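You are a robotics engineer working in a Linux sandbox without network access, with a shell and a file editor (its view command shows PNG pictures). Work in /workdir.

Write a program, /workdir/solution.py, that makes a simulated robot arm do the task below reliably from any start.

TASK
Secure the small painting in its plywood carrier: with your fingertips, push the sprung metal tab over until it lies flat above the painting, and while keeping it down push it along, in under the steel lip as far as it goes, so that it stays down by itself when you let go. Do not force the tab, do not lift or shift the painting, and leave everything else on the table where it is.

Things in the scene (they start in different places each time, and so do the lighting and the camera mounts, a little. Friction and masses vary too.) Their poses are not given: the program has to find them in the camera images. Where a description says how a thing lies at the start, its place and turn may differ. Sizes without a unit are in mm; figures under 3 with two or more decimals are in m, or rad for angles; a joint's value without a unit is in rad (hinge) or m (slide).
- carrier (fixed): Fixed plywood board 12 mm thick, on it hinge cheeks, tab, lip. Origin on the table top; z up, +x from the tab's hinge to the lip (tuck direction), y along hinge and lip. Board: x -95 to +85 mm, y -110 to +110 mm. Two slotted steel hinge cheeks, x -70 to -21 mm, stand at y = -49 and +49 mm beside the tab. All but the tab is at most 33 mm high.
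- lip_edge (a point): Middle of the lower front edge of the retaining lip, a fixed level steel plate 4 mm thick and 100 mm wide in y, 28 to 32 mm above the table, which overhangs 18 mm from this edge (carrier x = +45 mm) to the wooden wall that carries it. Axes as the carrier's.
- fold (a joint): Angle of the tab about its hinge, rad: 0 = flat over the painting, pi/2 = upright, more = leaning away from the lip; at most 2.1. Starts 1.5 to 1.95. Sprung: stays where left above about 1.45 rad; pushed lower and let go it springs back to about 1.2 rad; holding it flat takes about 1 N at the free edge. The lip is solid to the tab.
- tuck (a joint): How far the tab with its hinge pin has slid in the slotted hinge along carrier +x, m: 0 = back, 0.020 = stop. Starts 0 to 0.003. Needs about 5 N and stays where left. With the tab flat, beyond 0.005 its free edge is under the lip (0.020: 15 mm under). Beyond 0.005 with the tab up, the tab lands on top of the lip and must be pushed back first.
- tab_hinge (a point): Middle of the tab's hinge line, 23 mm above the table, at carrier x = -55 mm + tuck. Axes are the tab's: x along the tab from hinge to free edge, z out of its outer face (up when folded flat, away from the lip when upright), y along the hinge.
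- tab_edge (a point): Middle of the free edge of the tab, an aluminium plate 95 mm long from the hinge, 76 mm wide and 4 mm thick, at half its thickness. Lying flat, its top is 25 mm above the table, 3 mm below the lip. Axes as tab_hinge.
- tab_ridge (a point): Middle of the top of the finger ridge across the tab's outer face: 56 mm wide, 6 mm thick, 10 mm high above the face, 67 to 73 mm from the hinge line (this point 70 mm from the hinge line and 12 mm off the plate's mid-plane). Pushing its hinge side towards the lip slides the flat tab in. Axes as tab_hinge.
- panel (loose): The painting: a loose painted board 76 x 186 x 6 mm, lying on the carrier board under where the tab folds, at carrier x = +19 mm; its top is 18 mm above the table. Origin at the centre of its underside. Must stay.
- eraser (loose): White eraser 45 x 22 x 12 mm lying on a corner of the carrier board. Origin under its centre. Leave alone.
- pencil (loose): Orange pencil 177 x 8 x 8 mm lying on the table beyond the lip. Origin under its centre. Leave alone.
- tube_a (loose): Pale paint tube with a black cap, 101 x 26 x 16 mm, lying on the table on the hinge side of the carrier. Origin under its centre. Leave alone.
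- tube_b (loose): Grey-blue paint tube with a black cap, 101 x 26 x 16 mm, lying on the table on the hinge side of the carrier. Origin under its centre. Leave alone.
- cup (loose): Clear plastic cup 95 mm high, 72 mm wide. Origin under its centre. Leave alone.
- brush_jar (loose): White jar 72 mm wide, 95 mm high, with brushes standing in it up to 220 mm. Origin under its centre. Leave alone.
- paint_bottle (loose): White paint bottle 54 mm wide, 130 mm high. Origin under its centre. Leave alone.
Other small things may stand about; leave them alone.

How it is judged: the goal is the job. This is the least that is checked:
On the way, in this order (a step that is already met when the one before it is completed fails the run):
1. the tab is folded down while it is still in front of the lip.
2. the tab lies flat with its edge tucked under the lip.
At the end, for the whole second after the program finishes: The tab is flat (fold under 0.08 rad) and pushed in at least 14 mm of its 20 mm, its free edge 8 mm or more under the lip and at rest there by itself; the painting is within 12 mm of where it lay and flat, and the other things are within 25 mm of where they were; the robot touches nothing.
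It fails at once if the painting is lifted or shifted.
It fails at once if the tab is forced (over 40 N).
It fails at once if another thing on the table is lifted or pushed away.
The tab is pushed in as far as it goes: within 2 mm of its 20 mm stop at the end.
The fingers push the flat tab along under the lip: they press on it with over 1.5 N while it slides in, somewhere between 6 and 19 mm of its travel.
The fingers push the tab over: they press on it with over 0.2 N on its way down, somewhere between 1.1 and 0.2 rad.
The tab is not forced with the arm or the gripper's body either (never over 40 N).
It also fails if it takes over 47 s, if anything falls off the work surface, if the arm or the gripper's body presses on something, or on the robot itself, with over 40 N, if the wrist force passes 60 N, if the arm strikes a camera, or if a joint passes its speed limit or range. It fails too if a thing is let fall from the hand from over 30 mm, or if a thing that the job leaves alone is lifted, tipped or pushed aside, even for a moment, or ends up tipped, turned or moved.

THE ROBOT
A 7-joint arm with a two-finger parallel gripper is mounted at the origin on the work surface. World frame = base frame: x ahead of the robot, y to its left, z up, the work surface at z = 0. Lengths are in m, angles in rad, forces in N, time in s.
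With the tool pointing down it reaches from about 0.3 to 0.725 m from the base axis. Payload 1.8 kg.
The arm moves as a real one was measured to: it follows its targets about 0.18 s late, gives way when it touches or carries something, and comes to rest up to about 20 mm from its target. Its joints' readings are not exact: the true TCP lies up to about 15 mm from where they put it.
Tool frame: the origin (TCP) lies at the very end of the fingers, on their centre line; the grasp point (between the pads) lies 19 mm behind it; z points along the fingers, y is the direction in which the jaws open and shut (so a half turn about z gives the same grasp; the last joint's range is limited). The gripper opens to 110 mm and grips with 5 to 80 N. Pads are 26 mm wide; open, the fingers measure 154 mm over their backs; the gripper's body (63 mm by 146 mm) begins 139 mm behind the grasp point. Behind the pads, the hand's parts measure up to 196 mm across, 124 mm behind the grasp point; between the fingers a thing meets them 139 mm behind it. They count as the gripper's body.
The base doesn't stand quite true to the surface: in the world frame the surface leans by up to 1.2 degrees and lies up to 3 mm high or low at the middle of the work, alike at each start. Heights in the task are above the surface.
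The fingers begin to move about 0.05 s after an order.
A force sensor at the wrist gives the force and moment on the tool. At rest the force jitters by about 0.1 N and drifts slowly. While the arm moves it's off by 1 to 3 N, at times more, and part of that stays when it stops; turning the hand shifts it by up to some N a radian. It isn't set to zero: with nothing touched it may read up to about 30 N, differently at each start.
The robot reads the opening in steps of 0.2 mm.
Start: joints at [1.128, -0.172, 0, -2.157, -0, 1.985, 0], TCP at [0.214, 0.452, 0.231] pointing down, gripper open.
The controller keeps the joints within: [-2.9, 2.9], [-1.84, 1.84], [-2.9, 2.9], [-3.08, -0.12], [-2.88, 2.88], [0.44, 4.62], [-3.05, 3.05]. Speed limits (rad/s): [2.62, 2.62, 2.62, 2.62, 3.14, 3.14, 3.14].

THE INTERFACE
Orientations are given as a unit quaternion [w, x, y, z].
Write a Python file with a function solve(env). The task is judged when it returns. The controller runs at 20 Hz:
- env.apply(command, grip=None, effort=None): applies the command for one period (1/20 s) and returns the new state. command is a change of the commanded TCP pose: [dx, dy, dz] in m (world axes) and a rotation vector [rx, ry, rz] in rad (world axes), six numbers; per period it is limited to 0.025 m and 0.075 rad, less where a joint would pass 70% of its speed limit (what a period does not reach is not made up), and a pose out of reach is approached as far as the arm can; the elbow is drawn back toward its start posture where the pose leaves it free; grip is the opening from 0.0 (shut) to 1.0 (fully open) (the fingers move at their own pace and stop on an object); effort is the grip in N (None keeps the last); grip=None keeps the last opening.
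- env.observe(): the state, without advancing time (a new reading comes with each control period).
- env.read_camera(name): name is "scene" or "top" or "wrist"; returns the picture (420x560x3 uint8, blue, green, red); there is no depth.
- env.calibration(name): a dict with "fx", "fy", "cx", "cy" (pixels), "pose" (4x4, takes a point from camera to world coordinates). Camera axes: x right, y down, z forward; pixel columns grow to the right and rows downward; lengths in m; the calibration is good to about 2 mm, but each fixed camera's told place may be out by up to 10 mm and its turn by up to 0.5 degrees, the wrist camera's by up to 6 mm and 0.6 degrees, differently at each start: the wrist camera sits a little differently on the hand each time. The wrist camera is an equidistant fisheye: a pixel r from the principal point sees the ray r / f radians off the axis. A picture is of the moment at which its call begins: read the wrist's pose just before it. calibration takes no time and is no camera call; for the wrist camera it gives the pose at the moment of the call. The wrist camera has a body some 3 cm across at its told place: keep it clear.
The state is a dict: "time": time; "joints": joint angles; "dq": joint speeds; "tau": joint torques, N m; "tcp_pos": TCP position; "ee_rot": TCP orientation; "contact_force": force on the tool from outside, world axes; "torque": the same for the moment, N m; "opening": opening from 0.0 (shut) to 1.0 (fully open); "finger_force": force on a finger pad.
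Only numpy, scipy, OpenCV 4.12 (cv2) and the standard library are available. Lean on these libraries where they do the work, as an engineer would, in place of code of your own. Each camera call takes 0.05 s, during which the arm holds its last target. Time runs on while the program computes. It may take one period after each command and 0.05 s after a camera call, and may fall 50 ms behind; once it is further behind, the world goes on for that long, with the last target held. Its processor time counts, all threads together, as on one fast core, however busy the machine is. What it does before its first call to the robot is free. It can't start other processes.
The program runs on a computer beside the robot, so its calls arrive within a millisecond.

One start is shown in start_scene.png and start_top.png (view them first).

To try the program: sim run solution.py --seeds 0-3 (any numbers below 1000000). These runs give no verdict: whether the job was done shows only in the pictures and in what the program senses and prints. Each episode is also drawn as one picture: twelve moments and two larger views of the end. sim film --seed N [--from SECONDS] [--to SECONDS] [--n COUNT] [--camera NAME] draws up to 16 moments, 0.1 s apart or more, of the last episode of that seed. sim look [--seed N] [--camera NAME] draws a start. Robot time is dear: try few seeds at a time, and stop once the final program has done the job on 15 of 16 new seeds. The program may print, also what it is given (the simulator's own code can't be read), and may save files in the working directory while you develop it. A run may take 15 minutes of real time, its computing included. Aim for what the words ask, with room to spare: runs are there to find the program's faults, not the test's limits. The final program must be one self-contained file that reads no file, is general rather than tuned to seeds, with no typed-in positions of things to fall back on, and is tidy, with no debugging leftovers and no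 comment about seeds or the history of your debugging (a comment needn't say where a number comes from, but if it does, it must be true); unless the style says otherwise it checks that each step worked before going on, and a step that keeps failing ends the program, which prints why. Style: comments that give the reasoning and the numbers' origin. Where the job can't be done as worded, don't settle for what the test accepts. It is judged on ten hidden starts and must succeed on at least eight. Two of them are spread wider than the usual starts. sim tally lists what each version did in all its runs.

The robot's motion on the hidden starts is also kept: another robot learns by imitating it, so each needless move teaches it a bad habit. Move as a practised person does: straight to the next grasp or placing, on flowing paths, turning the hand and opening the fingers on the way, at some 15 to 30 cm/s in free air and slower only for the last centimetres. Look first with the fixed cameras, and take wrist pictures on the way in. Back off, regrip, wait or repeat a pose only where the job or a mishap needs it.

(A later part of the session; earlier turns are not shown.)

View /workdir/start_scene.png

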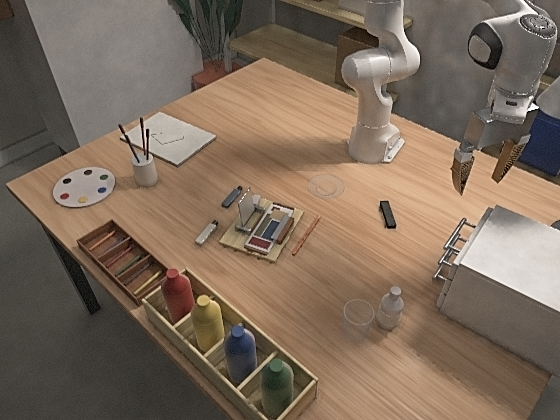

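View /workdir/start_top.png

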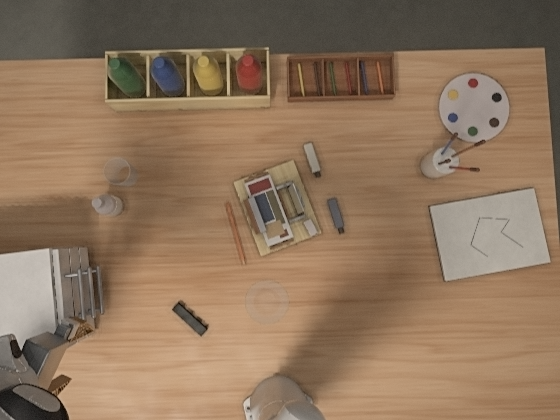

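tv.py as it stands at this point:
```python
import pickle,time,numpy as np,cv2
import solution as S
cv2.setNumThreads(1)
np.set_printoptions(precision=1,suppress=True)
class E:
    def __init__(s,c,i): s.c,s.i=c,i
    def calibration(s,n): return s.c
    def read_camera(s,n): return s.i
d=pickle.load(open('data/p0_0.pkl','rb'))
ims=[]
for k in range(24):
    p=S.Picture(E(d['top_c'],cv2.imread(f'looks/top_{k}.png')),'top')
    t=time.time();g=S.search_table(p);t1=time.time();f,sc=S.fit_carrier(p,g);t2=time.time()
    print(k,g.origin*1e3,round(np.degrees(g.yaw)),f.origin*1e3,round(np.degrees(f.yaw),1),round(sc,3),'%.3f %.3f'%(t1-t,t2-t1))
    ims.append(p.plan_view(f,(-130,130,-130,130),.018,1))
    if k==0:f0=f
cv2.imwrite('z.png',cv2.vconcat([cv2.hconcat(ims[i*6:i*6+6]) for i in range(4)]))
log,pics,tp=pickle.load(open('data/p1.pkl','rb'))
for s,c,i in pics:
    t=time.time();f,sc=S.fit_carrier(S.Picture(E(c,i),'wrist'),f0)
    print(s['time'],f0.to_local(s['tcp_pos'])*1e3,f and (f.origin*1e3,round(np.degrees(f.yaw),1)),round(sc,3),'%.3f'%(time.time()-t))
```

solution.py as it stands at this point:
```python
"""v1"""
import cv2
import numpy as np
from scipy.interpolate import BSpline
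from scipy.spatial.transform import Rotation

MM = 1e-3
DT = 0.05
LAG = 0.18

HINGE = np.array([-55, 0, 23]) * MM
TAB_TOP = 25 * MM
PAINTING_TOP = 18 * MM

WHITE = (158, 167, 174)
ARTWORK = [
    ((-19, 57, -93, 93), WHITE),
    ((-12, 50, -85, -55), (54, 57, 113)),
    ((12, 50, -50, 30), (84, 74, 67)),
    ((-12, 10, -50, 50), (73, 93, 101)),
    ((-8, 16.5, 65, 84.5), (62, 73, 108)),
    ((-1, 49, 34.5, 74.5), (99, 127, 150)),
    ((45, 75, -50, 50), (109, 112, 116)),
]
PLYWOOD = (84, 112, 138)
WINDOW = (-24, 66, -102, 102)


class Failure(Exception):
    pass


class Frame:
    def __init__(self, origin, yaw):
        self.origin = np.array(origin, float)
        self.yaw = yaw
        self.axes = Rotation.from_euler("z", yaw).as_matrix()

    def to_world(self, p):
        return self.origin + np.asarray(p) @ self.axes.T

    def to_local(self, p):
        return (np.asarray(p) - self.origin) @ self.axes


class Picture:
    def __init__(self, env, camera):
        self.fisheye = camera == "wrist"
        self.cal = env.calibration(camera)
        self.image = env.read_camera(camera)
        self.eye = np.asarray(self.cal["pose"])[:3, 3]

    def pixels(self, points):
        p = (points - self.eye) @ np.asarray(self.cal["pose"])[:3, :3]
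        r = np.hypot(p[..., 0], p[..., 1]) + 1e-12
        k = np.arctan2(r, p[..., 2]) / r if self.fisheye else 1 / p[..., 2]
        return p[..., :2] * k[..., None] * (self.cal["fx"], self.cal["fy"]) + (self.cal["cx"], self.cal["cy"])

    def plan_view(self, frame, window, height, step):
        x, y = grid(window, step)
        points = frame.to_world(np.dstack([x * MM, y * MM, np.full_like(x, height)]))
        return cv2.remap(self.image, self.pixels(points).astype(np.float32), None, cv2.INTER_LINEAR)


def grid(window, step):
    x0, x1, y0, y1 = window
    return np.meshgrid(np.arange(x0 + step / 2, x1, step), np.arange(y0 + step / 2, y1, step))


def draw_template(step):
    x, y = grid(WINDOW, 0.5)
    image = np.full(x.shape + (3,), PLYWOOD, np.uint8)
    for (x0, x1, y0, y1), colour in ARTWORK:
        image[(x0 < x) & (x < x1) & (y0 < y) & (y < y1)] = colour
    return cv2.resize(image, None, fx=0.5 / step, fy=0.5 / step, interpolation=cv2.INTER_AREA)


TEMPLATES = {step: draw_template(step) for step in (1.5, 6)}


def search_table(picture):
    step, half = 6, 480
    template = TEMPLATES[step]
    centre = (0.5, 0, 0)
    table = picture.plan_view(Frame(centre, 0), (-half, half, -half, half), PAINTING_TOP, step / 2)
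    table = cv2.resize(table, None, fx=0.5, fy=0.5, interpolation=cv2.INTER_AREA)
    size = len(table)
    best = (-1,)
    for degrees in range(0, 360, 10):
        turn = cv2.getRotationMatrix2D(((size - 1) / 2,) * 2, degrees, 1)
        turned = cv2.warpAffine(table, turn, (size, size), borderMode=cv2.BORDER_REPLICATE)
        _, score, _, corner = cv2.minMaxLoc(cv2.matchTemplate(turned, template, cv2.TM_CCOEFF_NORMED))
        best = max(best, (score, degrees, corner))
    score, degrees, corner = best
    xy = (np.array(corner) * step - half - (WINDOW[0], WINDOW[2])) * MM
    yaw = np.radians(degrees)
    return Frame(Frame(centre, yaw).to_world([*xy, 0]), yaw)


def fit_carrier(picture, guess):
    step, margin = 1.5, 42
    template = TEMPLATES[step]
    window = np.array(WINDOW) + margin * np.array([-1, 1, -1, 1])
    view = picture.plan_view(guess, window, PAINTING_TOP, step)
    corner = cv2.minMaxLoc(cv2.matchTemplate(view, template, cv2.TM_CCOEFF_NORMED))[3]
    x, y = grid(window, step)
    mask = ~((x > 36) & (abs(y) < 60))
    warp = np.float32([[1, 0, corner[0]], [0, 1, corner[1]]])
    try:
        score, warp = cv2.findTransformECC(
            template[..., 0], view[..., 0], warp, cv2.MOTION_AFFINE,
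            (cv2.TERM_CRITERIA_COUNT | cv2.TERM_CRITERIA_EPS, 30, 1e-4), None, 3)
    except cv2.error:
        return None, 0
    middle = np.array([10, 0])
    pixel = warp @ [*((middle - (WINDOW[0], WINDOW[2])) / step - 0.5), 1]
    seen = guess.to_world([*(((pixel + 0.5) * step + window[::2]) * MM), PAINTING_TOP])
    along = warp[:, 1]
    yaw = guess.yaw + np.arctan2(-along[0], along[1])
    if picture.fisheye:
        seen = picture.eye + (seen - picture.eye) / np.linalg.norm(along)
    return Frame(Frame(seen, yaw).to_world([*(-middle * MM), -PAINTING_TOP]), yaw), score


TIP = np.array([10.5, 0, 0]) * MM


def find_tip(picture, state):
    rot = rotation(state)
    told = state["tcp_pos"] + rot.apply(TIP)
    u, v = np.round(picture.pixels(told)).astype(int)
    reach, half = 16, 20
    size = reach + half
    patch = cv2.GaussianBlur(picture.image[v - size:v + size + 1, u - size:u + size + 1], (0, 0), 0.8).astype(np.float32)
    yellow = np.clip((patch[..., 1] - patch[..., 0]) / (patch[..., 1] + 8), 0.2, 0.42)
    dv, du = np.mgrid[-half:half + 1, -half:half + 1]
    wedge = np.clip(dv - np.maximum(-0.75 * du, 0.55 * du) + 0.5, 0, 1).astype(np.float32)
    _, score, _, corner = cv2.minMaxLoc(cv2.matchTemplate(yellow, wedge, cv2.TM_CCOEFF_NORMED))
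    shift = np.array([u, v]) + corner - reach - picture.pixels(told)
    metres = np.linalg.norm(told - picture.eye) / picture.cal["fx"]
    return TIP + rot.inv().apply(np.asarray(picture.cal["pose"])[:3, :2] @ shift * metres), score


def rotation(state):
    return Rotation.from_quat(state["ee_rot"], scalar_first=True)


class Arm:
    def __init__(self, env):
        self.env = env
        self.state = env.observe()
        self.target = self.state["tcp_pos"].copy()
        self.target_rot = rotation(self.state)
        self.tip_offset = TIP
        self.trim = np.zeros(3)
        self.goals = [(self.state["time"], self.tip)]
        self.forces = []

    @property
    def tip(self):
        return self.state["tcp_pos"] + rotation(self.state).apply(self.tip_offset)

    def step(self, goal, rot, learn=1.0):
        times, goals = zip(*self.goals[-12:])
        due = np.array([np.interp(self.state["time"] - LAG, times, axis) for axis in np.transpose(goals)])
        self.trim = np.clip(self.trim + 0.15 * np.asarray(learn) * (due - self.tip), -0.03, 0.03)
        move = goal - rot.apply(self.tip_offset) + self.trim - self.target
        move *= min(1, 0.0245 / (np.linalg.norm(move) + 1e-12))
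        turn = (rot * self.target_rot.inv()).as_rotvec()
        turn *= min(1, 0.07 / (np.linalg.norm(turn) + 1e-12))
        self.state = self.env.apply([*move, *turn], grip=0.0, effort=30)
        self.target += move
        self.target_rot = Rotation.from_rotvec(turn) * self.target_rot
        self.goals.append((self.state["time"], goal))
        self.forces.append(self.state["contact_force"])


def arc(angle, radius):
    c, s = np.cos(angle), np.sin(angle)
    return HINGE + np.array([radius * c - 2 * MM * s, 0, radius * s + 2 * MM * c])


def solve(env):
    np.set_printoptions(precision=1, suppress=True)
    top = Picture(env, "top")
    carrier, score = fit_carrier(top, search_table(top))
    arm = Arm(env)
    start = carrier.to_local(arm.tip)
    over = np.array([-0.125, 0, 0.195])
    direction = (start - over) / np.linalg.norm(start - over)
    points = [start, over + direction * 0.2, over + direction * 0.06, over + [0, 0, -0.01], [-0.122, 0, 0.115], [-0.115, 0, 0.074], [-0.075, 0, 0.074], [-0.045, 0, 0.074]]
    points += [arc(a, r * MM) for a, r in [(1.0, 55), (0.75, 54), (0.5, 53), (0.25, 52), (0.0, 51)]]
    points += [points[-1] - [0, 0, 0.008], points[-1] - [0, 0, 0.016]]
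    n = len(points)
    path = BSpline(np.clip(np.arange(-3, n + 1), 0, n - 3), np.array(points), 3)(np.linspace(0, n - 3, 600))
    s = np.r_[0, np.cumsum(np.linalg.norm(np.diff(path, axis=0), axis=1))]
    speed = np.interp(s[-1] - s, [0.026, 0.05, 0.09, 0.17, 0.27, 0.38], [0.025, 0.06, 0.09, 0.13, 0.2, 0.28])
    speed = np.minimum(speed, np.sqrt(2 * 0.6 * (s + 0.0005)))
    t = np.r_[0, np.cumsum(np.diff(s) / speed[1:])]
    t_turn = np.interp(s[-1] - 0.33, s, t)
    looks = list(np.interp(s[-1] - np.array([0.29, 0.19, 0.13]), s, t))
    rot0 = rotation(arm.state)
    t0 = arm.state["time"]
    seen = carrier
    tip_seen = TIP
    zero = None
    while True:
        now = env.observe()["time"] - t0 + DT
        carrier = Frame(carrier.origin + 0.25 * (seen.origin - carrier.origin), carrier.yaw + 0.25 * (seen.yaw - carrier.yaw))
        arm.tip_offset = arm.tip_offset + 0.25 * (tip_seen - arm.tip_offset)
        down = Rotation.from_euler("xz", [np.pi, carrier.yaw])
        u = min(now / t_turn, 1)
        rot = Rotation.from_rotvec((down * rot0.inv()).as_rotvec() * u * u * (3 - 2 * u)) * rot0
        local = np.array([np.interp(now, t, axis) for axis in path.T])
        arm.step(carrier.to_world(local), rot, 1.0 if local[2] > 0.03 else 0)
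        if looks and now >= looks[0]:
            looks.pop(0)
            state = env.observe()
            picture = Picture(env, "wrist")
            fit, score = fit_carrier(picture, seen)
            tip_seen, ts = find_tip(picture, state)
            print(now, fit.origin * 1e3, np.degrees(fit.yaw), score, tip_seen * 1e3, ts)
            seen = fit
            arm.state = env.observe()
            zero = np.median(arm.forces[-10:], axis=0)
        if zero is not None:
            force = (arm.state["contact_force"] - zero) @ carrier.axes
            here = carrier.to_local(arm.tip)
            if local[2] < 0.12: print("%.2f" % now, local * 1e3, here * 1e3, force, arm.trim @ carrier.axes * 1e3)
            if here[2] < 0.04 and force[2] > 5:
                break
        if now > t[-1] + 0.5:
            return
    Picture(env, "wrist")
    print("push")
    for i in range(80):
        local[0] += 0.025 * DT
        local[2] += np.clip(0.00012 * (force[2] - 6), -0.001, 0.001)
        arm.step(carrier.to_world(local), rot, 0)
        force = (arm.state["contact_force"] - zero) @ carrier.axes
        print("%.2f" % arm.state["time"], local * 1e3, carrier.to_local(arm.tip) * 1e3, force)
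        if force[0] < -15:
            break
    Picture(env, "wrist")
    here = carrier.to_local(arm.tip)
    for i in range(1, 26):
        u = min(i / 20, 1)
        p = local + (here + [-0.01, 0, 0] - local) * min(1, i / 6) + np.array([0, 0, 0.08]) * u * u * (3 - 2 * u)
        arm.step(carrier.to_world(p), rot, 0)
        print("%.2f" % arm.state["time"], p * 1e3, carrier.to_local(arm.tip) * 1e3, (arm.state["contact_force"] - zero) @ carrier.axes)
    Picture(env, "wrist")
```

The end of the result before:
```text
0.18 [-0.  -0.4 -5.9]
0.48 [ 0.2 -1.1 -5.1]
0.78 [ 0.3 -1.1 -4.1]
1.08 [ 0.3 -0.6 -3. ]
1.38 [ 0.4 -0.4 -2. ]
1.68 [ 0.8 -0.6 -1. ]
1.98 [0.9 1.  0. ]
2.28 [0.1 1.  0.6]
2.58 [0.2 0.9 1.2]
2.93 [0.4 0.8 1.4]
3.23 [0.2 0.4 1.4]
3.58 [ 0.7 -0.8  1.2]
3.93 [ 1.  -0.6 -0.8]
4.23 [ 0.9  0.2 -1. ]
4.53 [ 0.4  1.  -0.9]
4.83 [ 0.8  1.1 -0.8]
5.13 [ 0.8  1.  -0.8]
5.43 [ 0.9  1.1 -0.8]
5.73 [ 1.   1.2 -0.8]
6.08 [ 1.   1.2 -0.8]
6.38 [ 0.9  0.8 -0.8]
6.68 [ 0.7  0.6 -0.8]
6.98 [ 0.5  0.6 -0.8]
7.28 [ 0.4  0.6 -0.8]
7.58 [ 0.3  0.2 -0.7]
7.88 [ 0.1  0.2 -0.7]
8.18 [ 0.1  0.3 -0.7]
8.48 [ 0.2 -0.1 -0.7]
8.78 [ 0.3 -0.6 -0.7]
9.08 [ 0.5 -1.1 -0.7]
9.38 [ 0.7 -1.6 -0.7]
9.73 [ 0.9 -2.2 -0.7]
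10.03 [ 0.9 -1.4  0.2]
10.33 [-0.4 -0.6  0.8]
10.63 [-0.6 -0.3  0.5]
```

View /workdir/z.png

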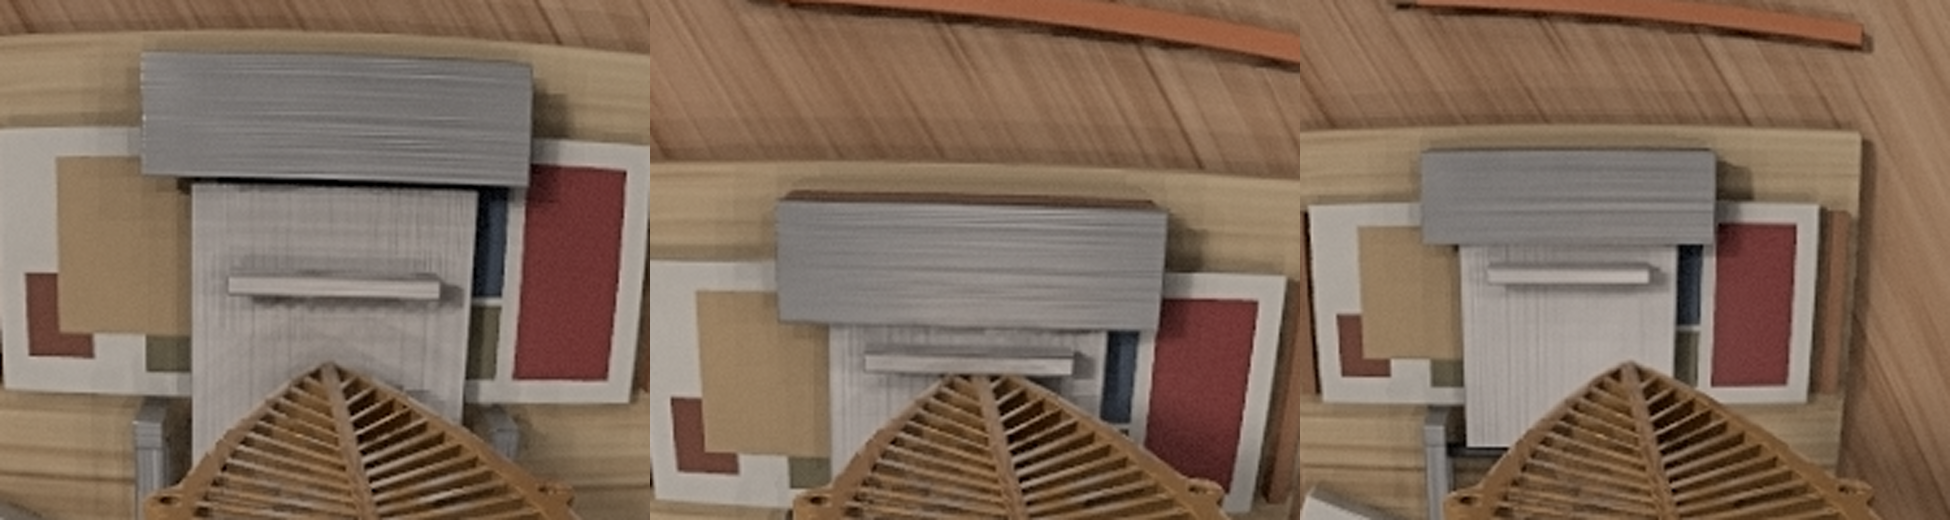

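```bash
cd /workdir; time (for s in $(seq 24 119); do f=$(sim look --seed $s --camera top | awk '{print $2}'); mv $f looks/top_$s.png; done); cat > survey.py <<'E'
import pickle,time,numpy as np,cv2
import solution as S
class E:
    def __init__(s,c,i): s.c,s.i=c,i
    def calibration(s,n): return s.c
    def read_camera(s,n): return s.i
d=pickle.load(open('data/p0_0.pkl','rb'))
rows=[];ims=[]
for k in range(120):
    p=S.Picture(E(d['top_c'],cv2.imread(f'looks/top_{k}.png')),'top')
    f,sc=S.fit_carrier(p,S.search_table(p))
    h=f.to_world([-.133,0,0])
    rows.append((k,*f.origin[:2],np.degrees(f.yaw),sc,np.hypot(*h[:2]),h[1]))
    ims.append(p.plan_view(f,(-400,300,-300,300),.018,3))
r=np.array(rows);np.set_printoptions(precision=3,suppress=True,linewidth=150)
print(r.min(0),r.max(0),sep='\n')
for c,n in((4,'score'),(5,'reach'),(6,'y'),(3,'yaw'),(2,'cy')): print(n,r[np.argsort(r[:,c])[[0,1,2,-3,-2,-1]]],sep='\n')
o=list(np.argsort(r[:,6])[:16])+list(np.argsort(-r[:,2])[:8])
for k in o: cv2.putText(ims[k],str(k),(2,14),0,.5,(255,255,255)); cv2.rectangle(ims[k],((400-165)//3,(300-73)//3),((400-100)//3,(300+73)//3),(0,255,0))
cv2.imwrite('z.png',cv2.vconcat([cv2.hconcat([ims[k] for k in o[i*6:i*6+6]]) for i in range(4)]))
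E
python3 survey.py
```

View /workdir/z.png

```text
[ 0.     0.445 -0.234 56.986  0.762  0.408 -0.367]
[119.      0.662   0.284 122.2     0.927   0.726   0.151]
score
[[ 12.      0.448   0.211  68.117   0.762   0.408   0.087]
 [ 87.      0.562   0.093  88.893   0.77    0.561  -0.04 ]
 [ 73.      0.483  -0.122 121.197   0.773   0.6    -0.236]
 [ 37.      0.625  -0.039 104.135   0.922   0.679  -0.168]
 [ 56.      0.516  -0.08  105.965   0.924   0.591  -0.208]
 [ 66.      0.515   0.071  97.734   0.927   0.536  -0.061]]
reach
[[ 12.      0.448   0.211  68.117   0.762   0.408   0.087]
 [ 94.      0.48    0.039  58.108   0.857   0.416  -0.074]
 [ 47.      0.478   0.098  65.323   0.829   0.423  -0.023]
 [ 81.      0.661  -0.041  98.461   0.897   0.702  -0.172]
 [103.      0.616  -0.119 114.025   0.84    0.712  -0.24 ]
 [ 46.      0.611  -0.229  97.936   0.891   0.726  -0.361]]
y
[[ 31.      0.557  -0.234  86.914   0.89    0.661  -0.367]
 [ 46.      0.611  -0.229  97.936   0.891   0.726  -0.361]
 [ 72.      0.576  -0.22   63.216   0.883   0.617  -0.338]
 [  8.      0.543   0.221 107.55    0.904   0.591   0.094]
 [112.      0.648   0.215  57.492   0.801   0.585   0.102]
 [ 63.      0.538   0.284  91.39    0.834   0.562   0.151]]
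yaw
[[ 89.      0.557  -0.01   56.986   0.904   0.499  -0.121]
 [112.      0.648   0.215  57.492   0.801   0.585   0.102]
 [ 52.      0.545   0.063  57.854   0.815   0.476  -0.05 ]
 [116.      0.457   0.101 121.331   0.854   0.526  -0.013]
 [ 97.      0.611   0.014 122.142   0.907   0.689  -0.099]
 [ 44.      0.573   0.011 122.2     0.85    0.651  -0.102]]
cy
[[ 31.      0.557  -0.234  86.914   0.89    0.661  -0.367]
 [ 46.      0.611  -0.229  97.936   0.891   0.726  -0.361]
 [ 72.      0.576  -0.22   63.216   0.883   0.617  -0.338]
 [105.      0.6     0.221  89.308   0.803   0.605   0.088]
 [  8.      0.543   0.221 107.55    0.904   0.591   0.094]
 [ 63.      0.538   0.284  91.39    0.834   0.562   0.151]]

real	3m35.004s
user	0m3.439s
sys	0m1.070s
```

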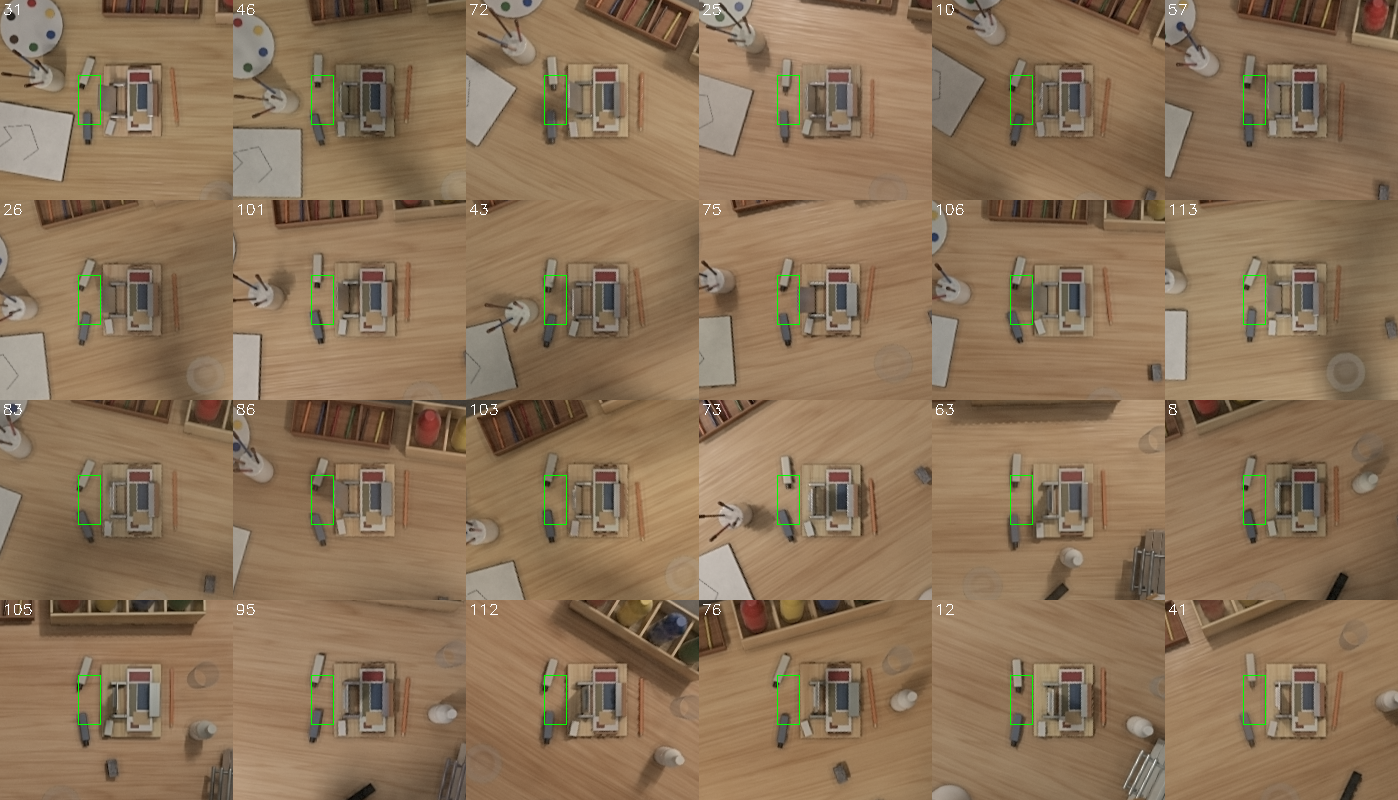

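```bash
cd /workdir; cp solution.py v1.py; python3 - <<'E'
src=open('vision_v1.py').read()
src=src[:src.index('def fit_carrier')]
src=src.replace('step, half = 6, 480','step, half = 6, 510').replace('centre = (0.5, 0, 0)','centre = (0.51, 0, 0)')
src+='''
def fit_carrier(picture, guess):
    step, margin = 1.5, 42
    template = TEMPLATES[step]
    window = np.array(WINDOW) + margin * np.array([-1, 1, -1, 1])
    view = picture.plan_view(guess, window, PAINTING_TOP, step)
    y = grid(WINDOW, step)[1]
    ends = abs(y) > 52
    corner = cv2.minMaxLoc(cv2.matchTemplate(view, template, cv2.TM_CCOEFF_NORMED, mask=ends.astype(np.uint8)))[3]
    warp = np.float32([[1, 0, -corner[0]], [0, 1, -corner[1]]])
    try:
        score, warp = cv2.findTransformECC(
            view[..., 0], template[..., 0], warp, cv2.MOTION_AFFINE,
            (cv2.TERM_CRITERIA_COUNT | cv2.TERM_CRITERIA_EPS, 30, 1e-4), ends.astype(np.uint8), 3)
    except cv2.error:
        return None, 0
    warp = cv2.invertAffineTransform(warp)
    middle = np.array([19, 0])
    pixel = warp @ [*((middle - (WINDOW[0], WINDOW[2])) / step - 0.5), 1]
    seen = guess.to_world([*(((pixel + 0.5) * step + window[::2]) * MM), PAINTING_TOP])
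    along = warp[:, 1]
    yaw = guess.yaw + np.arctan2(-along[0], along[1])
    if picture.fisheye:
        seen = picture.eye + (seen - picture.eye) / np.linalg.norm(along)
    return Frame(Frame(seen, yaw).to_world([*(-middle * MM), -PAINTING_TOP]), yaw), score
'''
open('vis2.py','w').write(src)
E
cat > tv2.py <<'E'
import pickle,time,numpy as np,cv2,glob
import vis2 as S, v1
cv2.setNumThreads(1)
np.set_printoptions(precision=1,suppress=True)
class E:
    def __init__(s,c,i): s.c,s.i=c,i
    def calibration(s,n): return s.c
    def read_camera(s,n): return s.i
d=pickle.load(open('data/p0_0.pkl','rb'))
o=[]
for k in range(0,120):
    p=S.Picture(E(d['top_c'],cv2.imread(f'looks/top_{k}.png')),'top')
    g=S.search_table(p);f,sc=S.fit_carrier(p,g);f1,s1=v1.fit_carrier(p,g)
    o.append((sc*100,*(f.origin-f1.origin)[:2]*1e3,np.degrees(f.yaw-f1.yaw)))
    if k==0:f0=f
print(np.min(o,0),np.max(o,0))
log,pics,tp=pickle.load(open('data/p1.pkl','rb'))
r=pickle.load(open(sorted(glob.glob('data/run_*'))[0],'rb'))
for s,c,i in pics+[p[1:] for p in r['pics'][1:]]:
    t=time.time();f,sc=S.fit_carrier(S.Picture(E(c,i),'wrist'),f0)
    print('%.2f'%s['time'],f0.to_local(s['tcp_pos'])*1e3,f and (f0.to_local(f.origin)*1e3,round(np.degrees(f.yaw),1)),round(sc,3),'%.3f'%(time.time()-t))
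E
python3 tv2.py
```

```text
[71.9 -2.7 -4.7 -4.2] [96.1  0.3  0.4  0.2]
1.80 [103.6 337.9 210.1] (array([-1. , -3.6, 18.4]), np.float64(57.5)) 0.915 0.047
2.15 [ 47.3 267.  204.3] (array([-5.5, -6.6, 16.4]), np.float64(57.7)) 0.935 0.019
2.50 [ -3.  198.5 201.4] (array([-9.4, -8.8, 12.6]), np.float64(57.9)) 0.938 0.023
2.85 [-50.6 128.6 196.7] (array([-12.2,  -9.8,   8.4]), np.float64(58.2)) 0.937 0.022
3.20 [-86.5  72.9 193.2] (array([-14.4,  -9.3,   4.9]), np.float64(58.2)) 0.931 0.049
3.55 [-113.3   29.8  189.8] (array([-15.8,  -8.8,   2.5]), np.float64(58.3)) 0.926 0.055
3.90 [-127.     6.3  187.3] (array([-16.2,  -8.2,   0.9]), np.float64(58.4)) 0.916 0.053
4.25 [-126.3    3.5  187. ] (array([-16.2,  -8.3,   1. ]), np.float64(58.4)) 0.918 0.055
4.60 [-125.9    3.3  186.8] (array([-16.3,  -8.3,   1.1]), np.float64(58.4)) 0.919 0.048
4.65 [-125.8    3.3  186.7] (array([-16.2,  -8.3,   1.1]), np.float64(58.4)) 0.919 0.053
5.50 [-133.8    2.2  114.3] (array([-13.7,  -7. ,   1.3]), np.float64(58.6)) 0.908 0.024
5.95 [-137.7    3.3   74. ] (array([-12.4,  -6.4,   2. ]), np.float64(58.7)) 0.908 0.026
6.40 [-135.9    3.1   73. ] (array([-12.4,  -6.2,   1.7]), np.float64(58.7)) 0.908 0.054
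6.55 [-135.3    3.1   72.7] (array([-12.4,  -6.2,   1.6]), np.float64(58.7)) 0.908 0.054
10.35 [ -1.5   3.7 167.1] (array([-13.8,  -9.5,   4.6]), np.float64(58.0)) 0.931 0.024
12.10 [ -1.9   3.7 129.8] (array([-12.9,  -8.7,   4.3]), np.float64(58.1)) 0.928 0.049
2.73 [-88.7  68.8 195.7] (array([-14.6,  -9.5,   4. ]), np.float64(58.2)) 0.922 0.045
3.33 [-151.7  -13.6  141.4] (array([-15.4,  -6.6,  -0. ]), np.float64(58.5)) 0.92 0.046
3.78 [-133.1  -11.2   79.5] (array([-13.1,  -6.2,   1.6]), np.float64(58.7)) 0.922 0.032
5.88 [-26.   -6.5  29.2] (array([-10.4,  -6.7,   3.9]), np.float64(58.5)) 0.917 0.026
9.58 [ 13.6 -10.3  29.4] (array([-8.6, -7.4,  4.7]), np.float64(58.2)) 0.837 0.026
10.88 [  1.3 -23.4 101.8] (array([-11.8,  -8.4,   4.2]), np.float64(58.2)) 0.915 0.030
```

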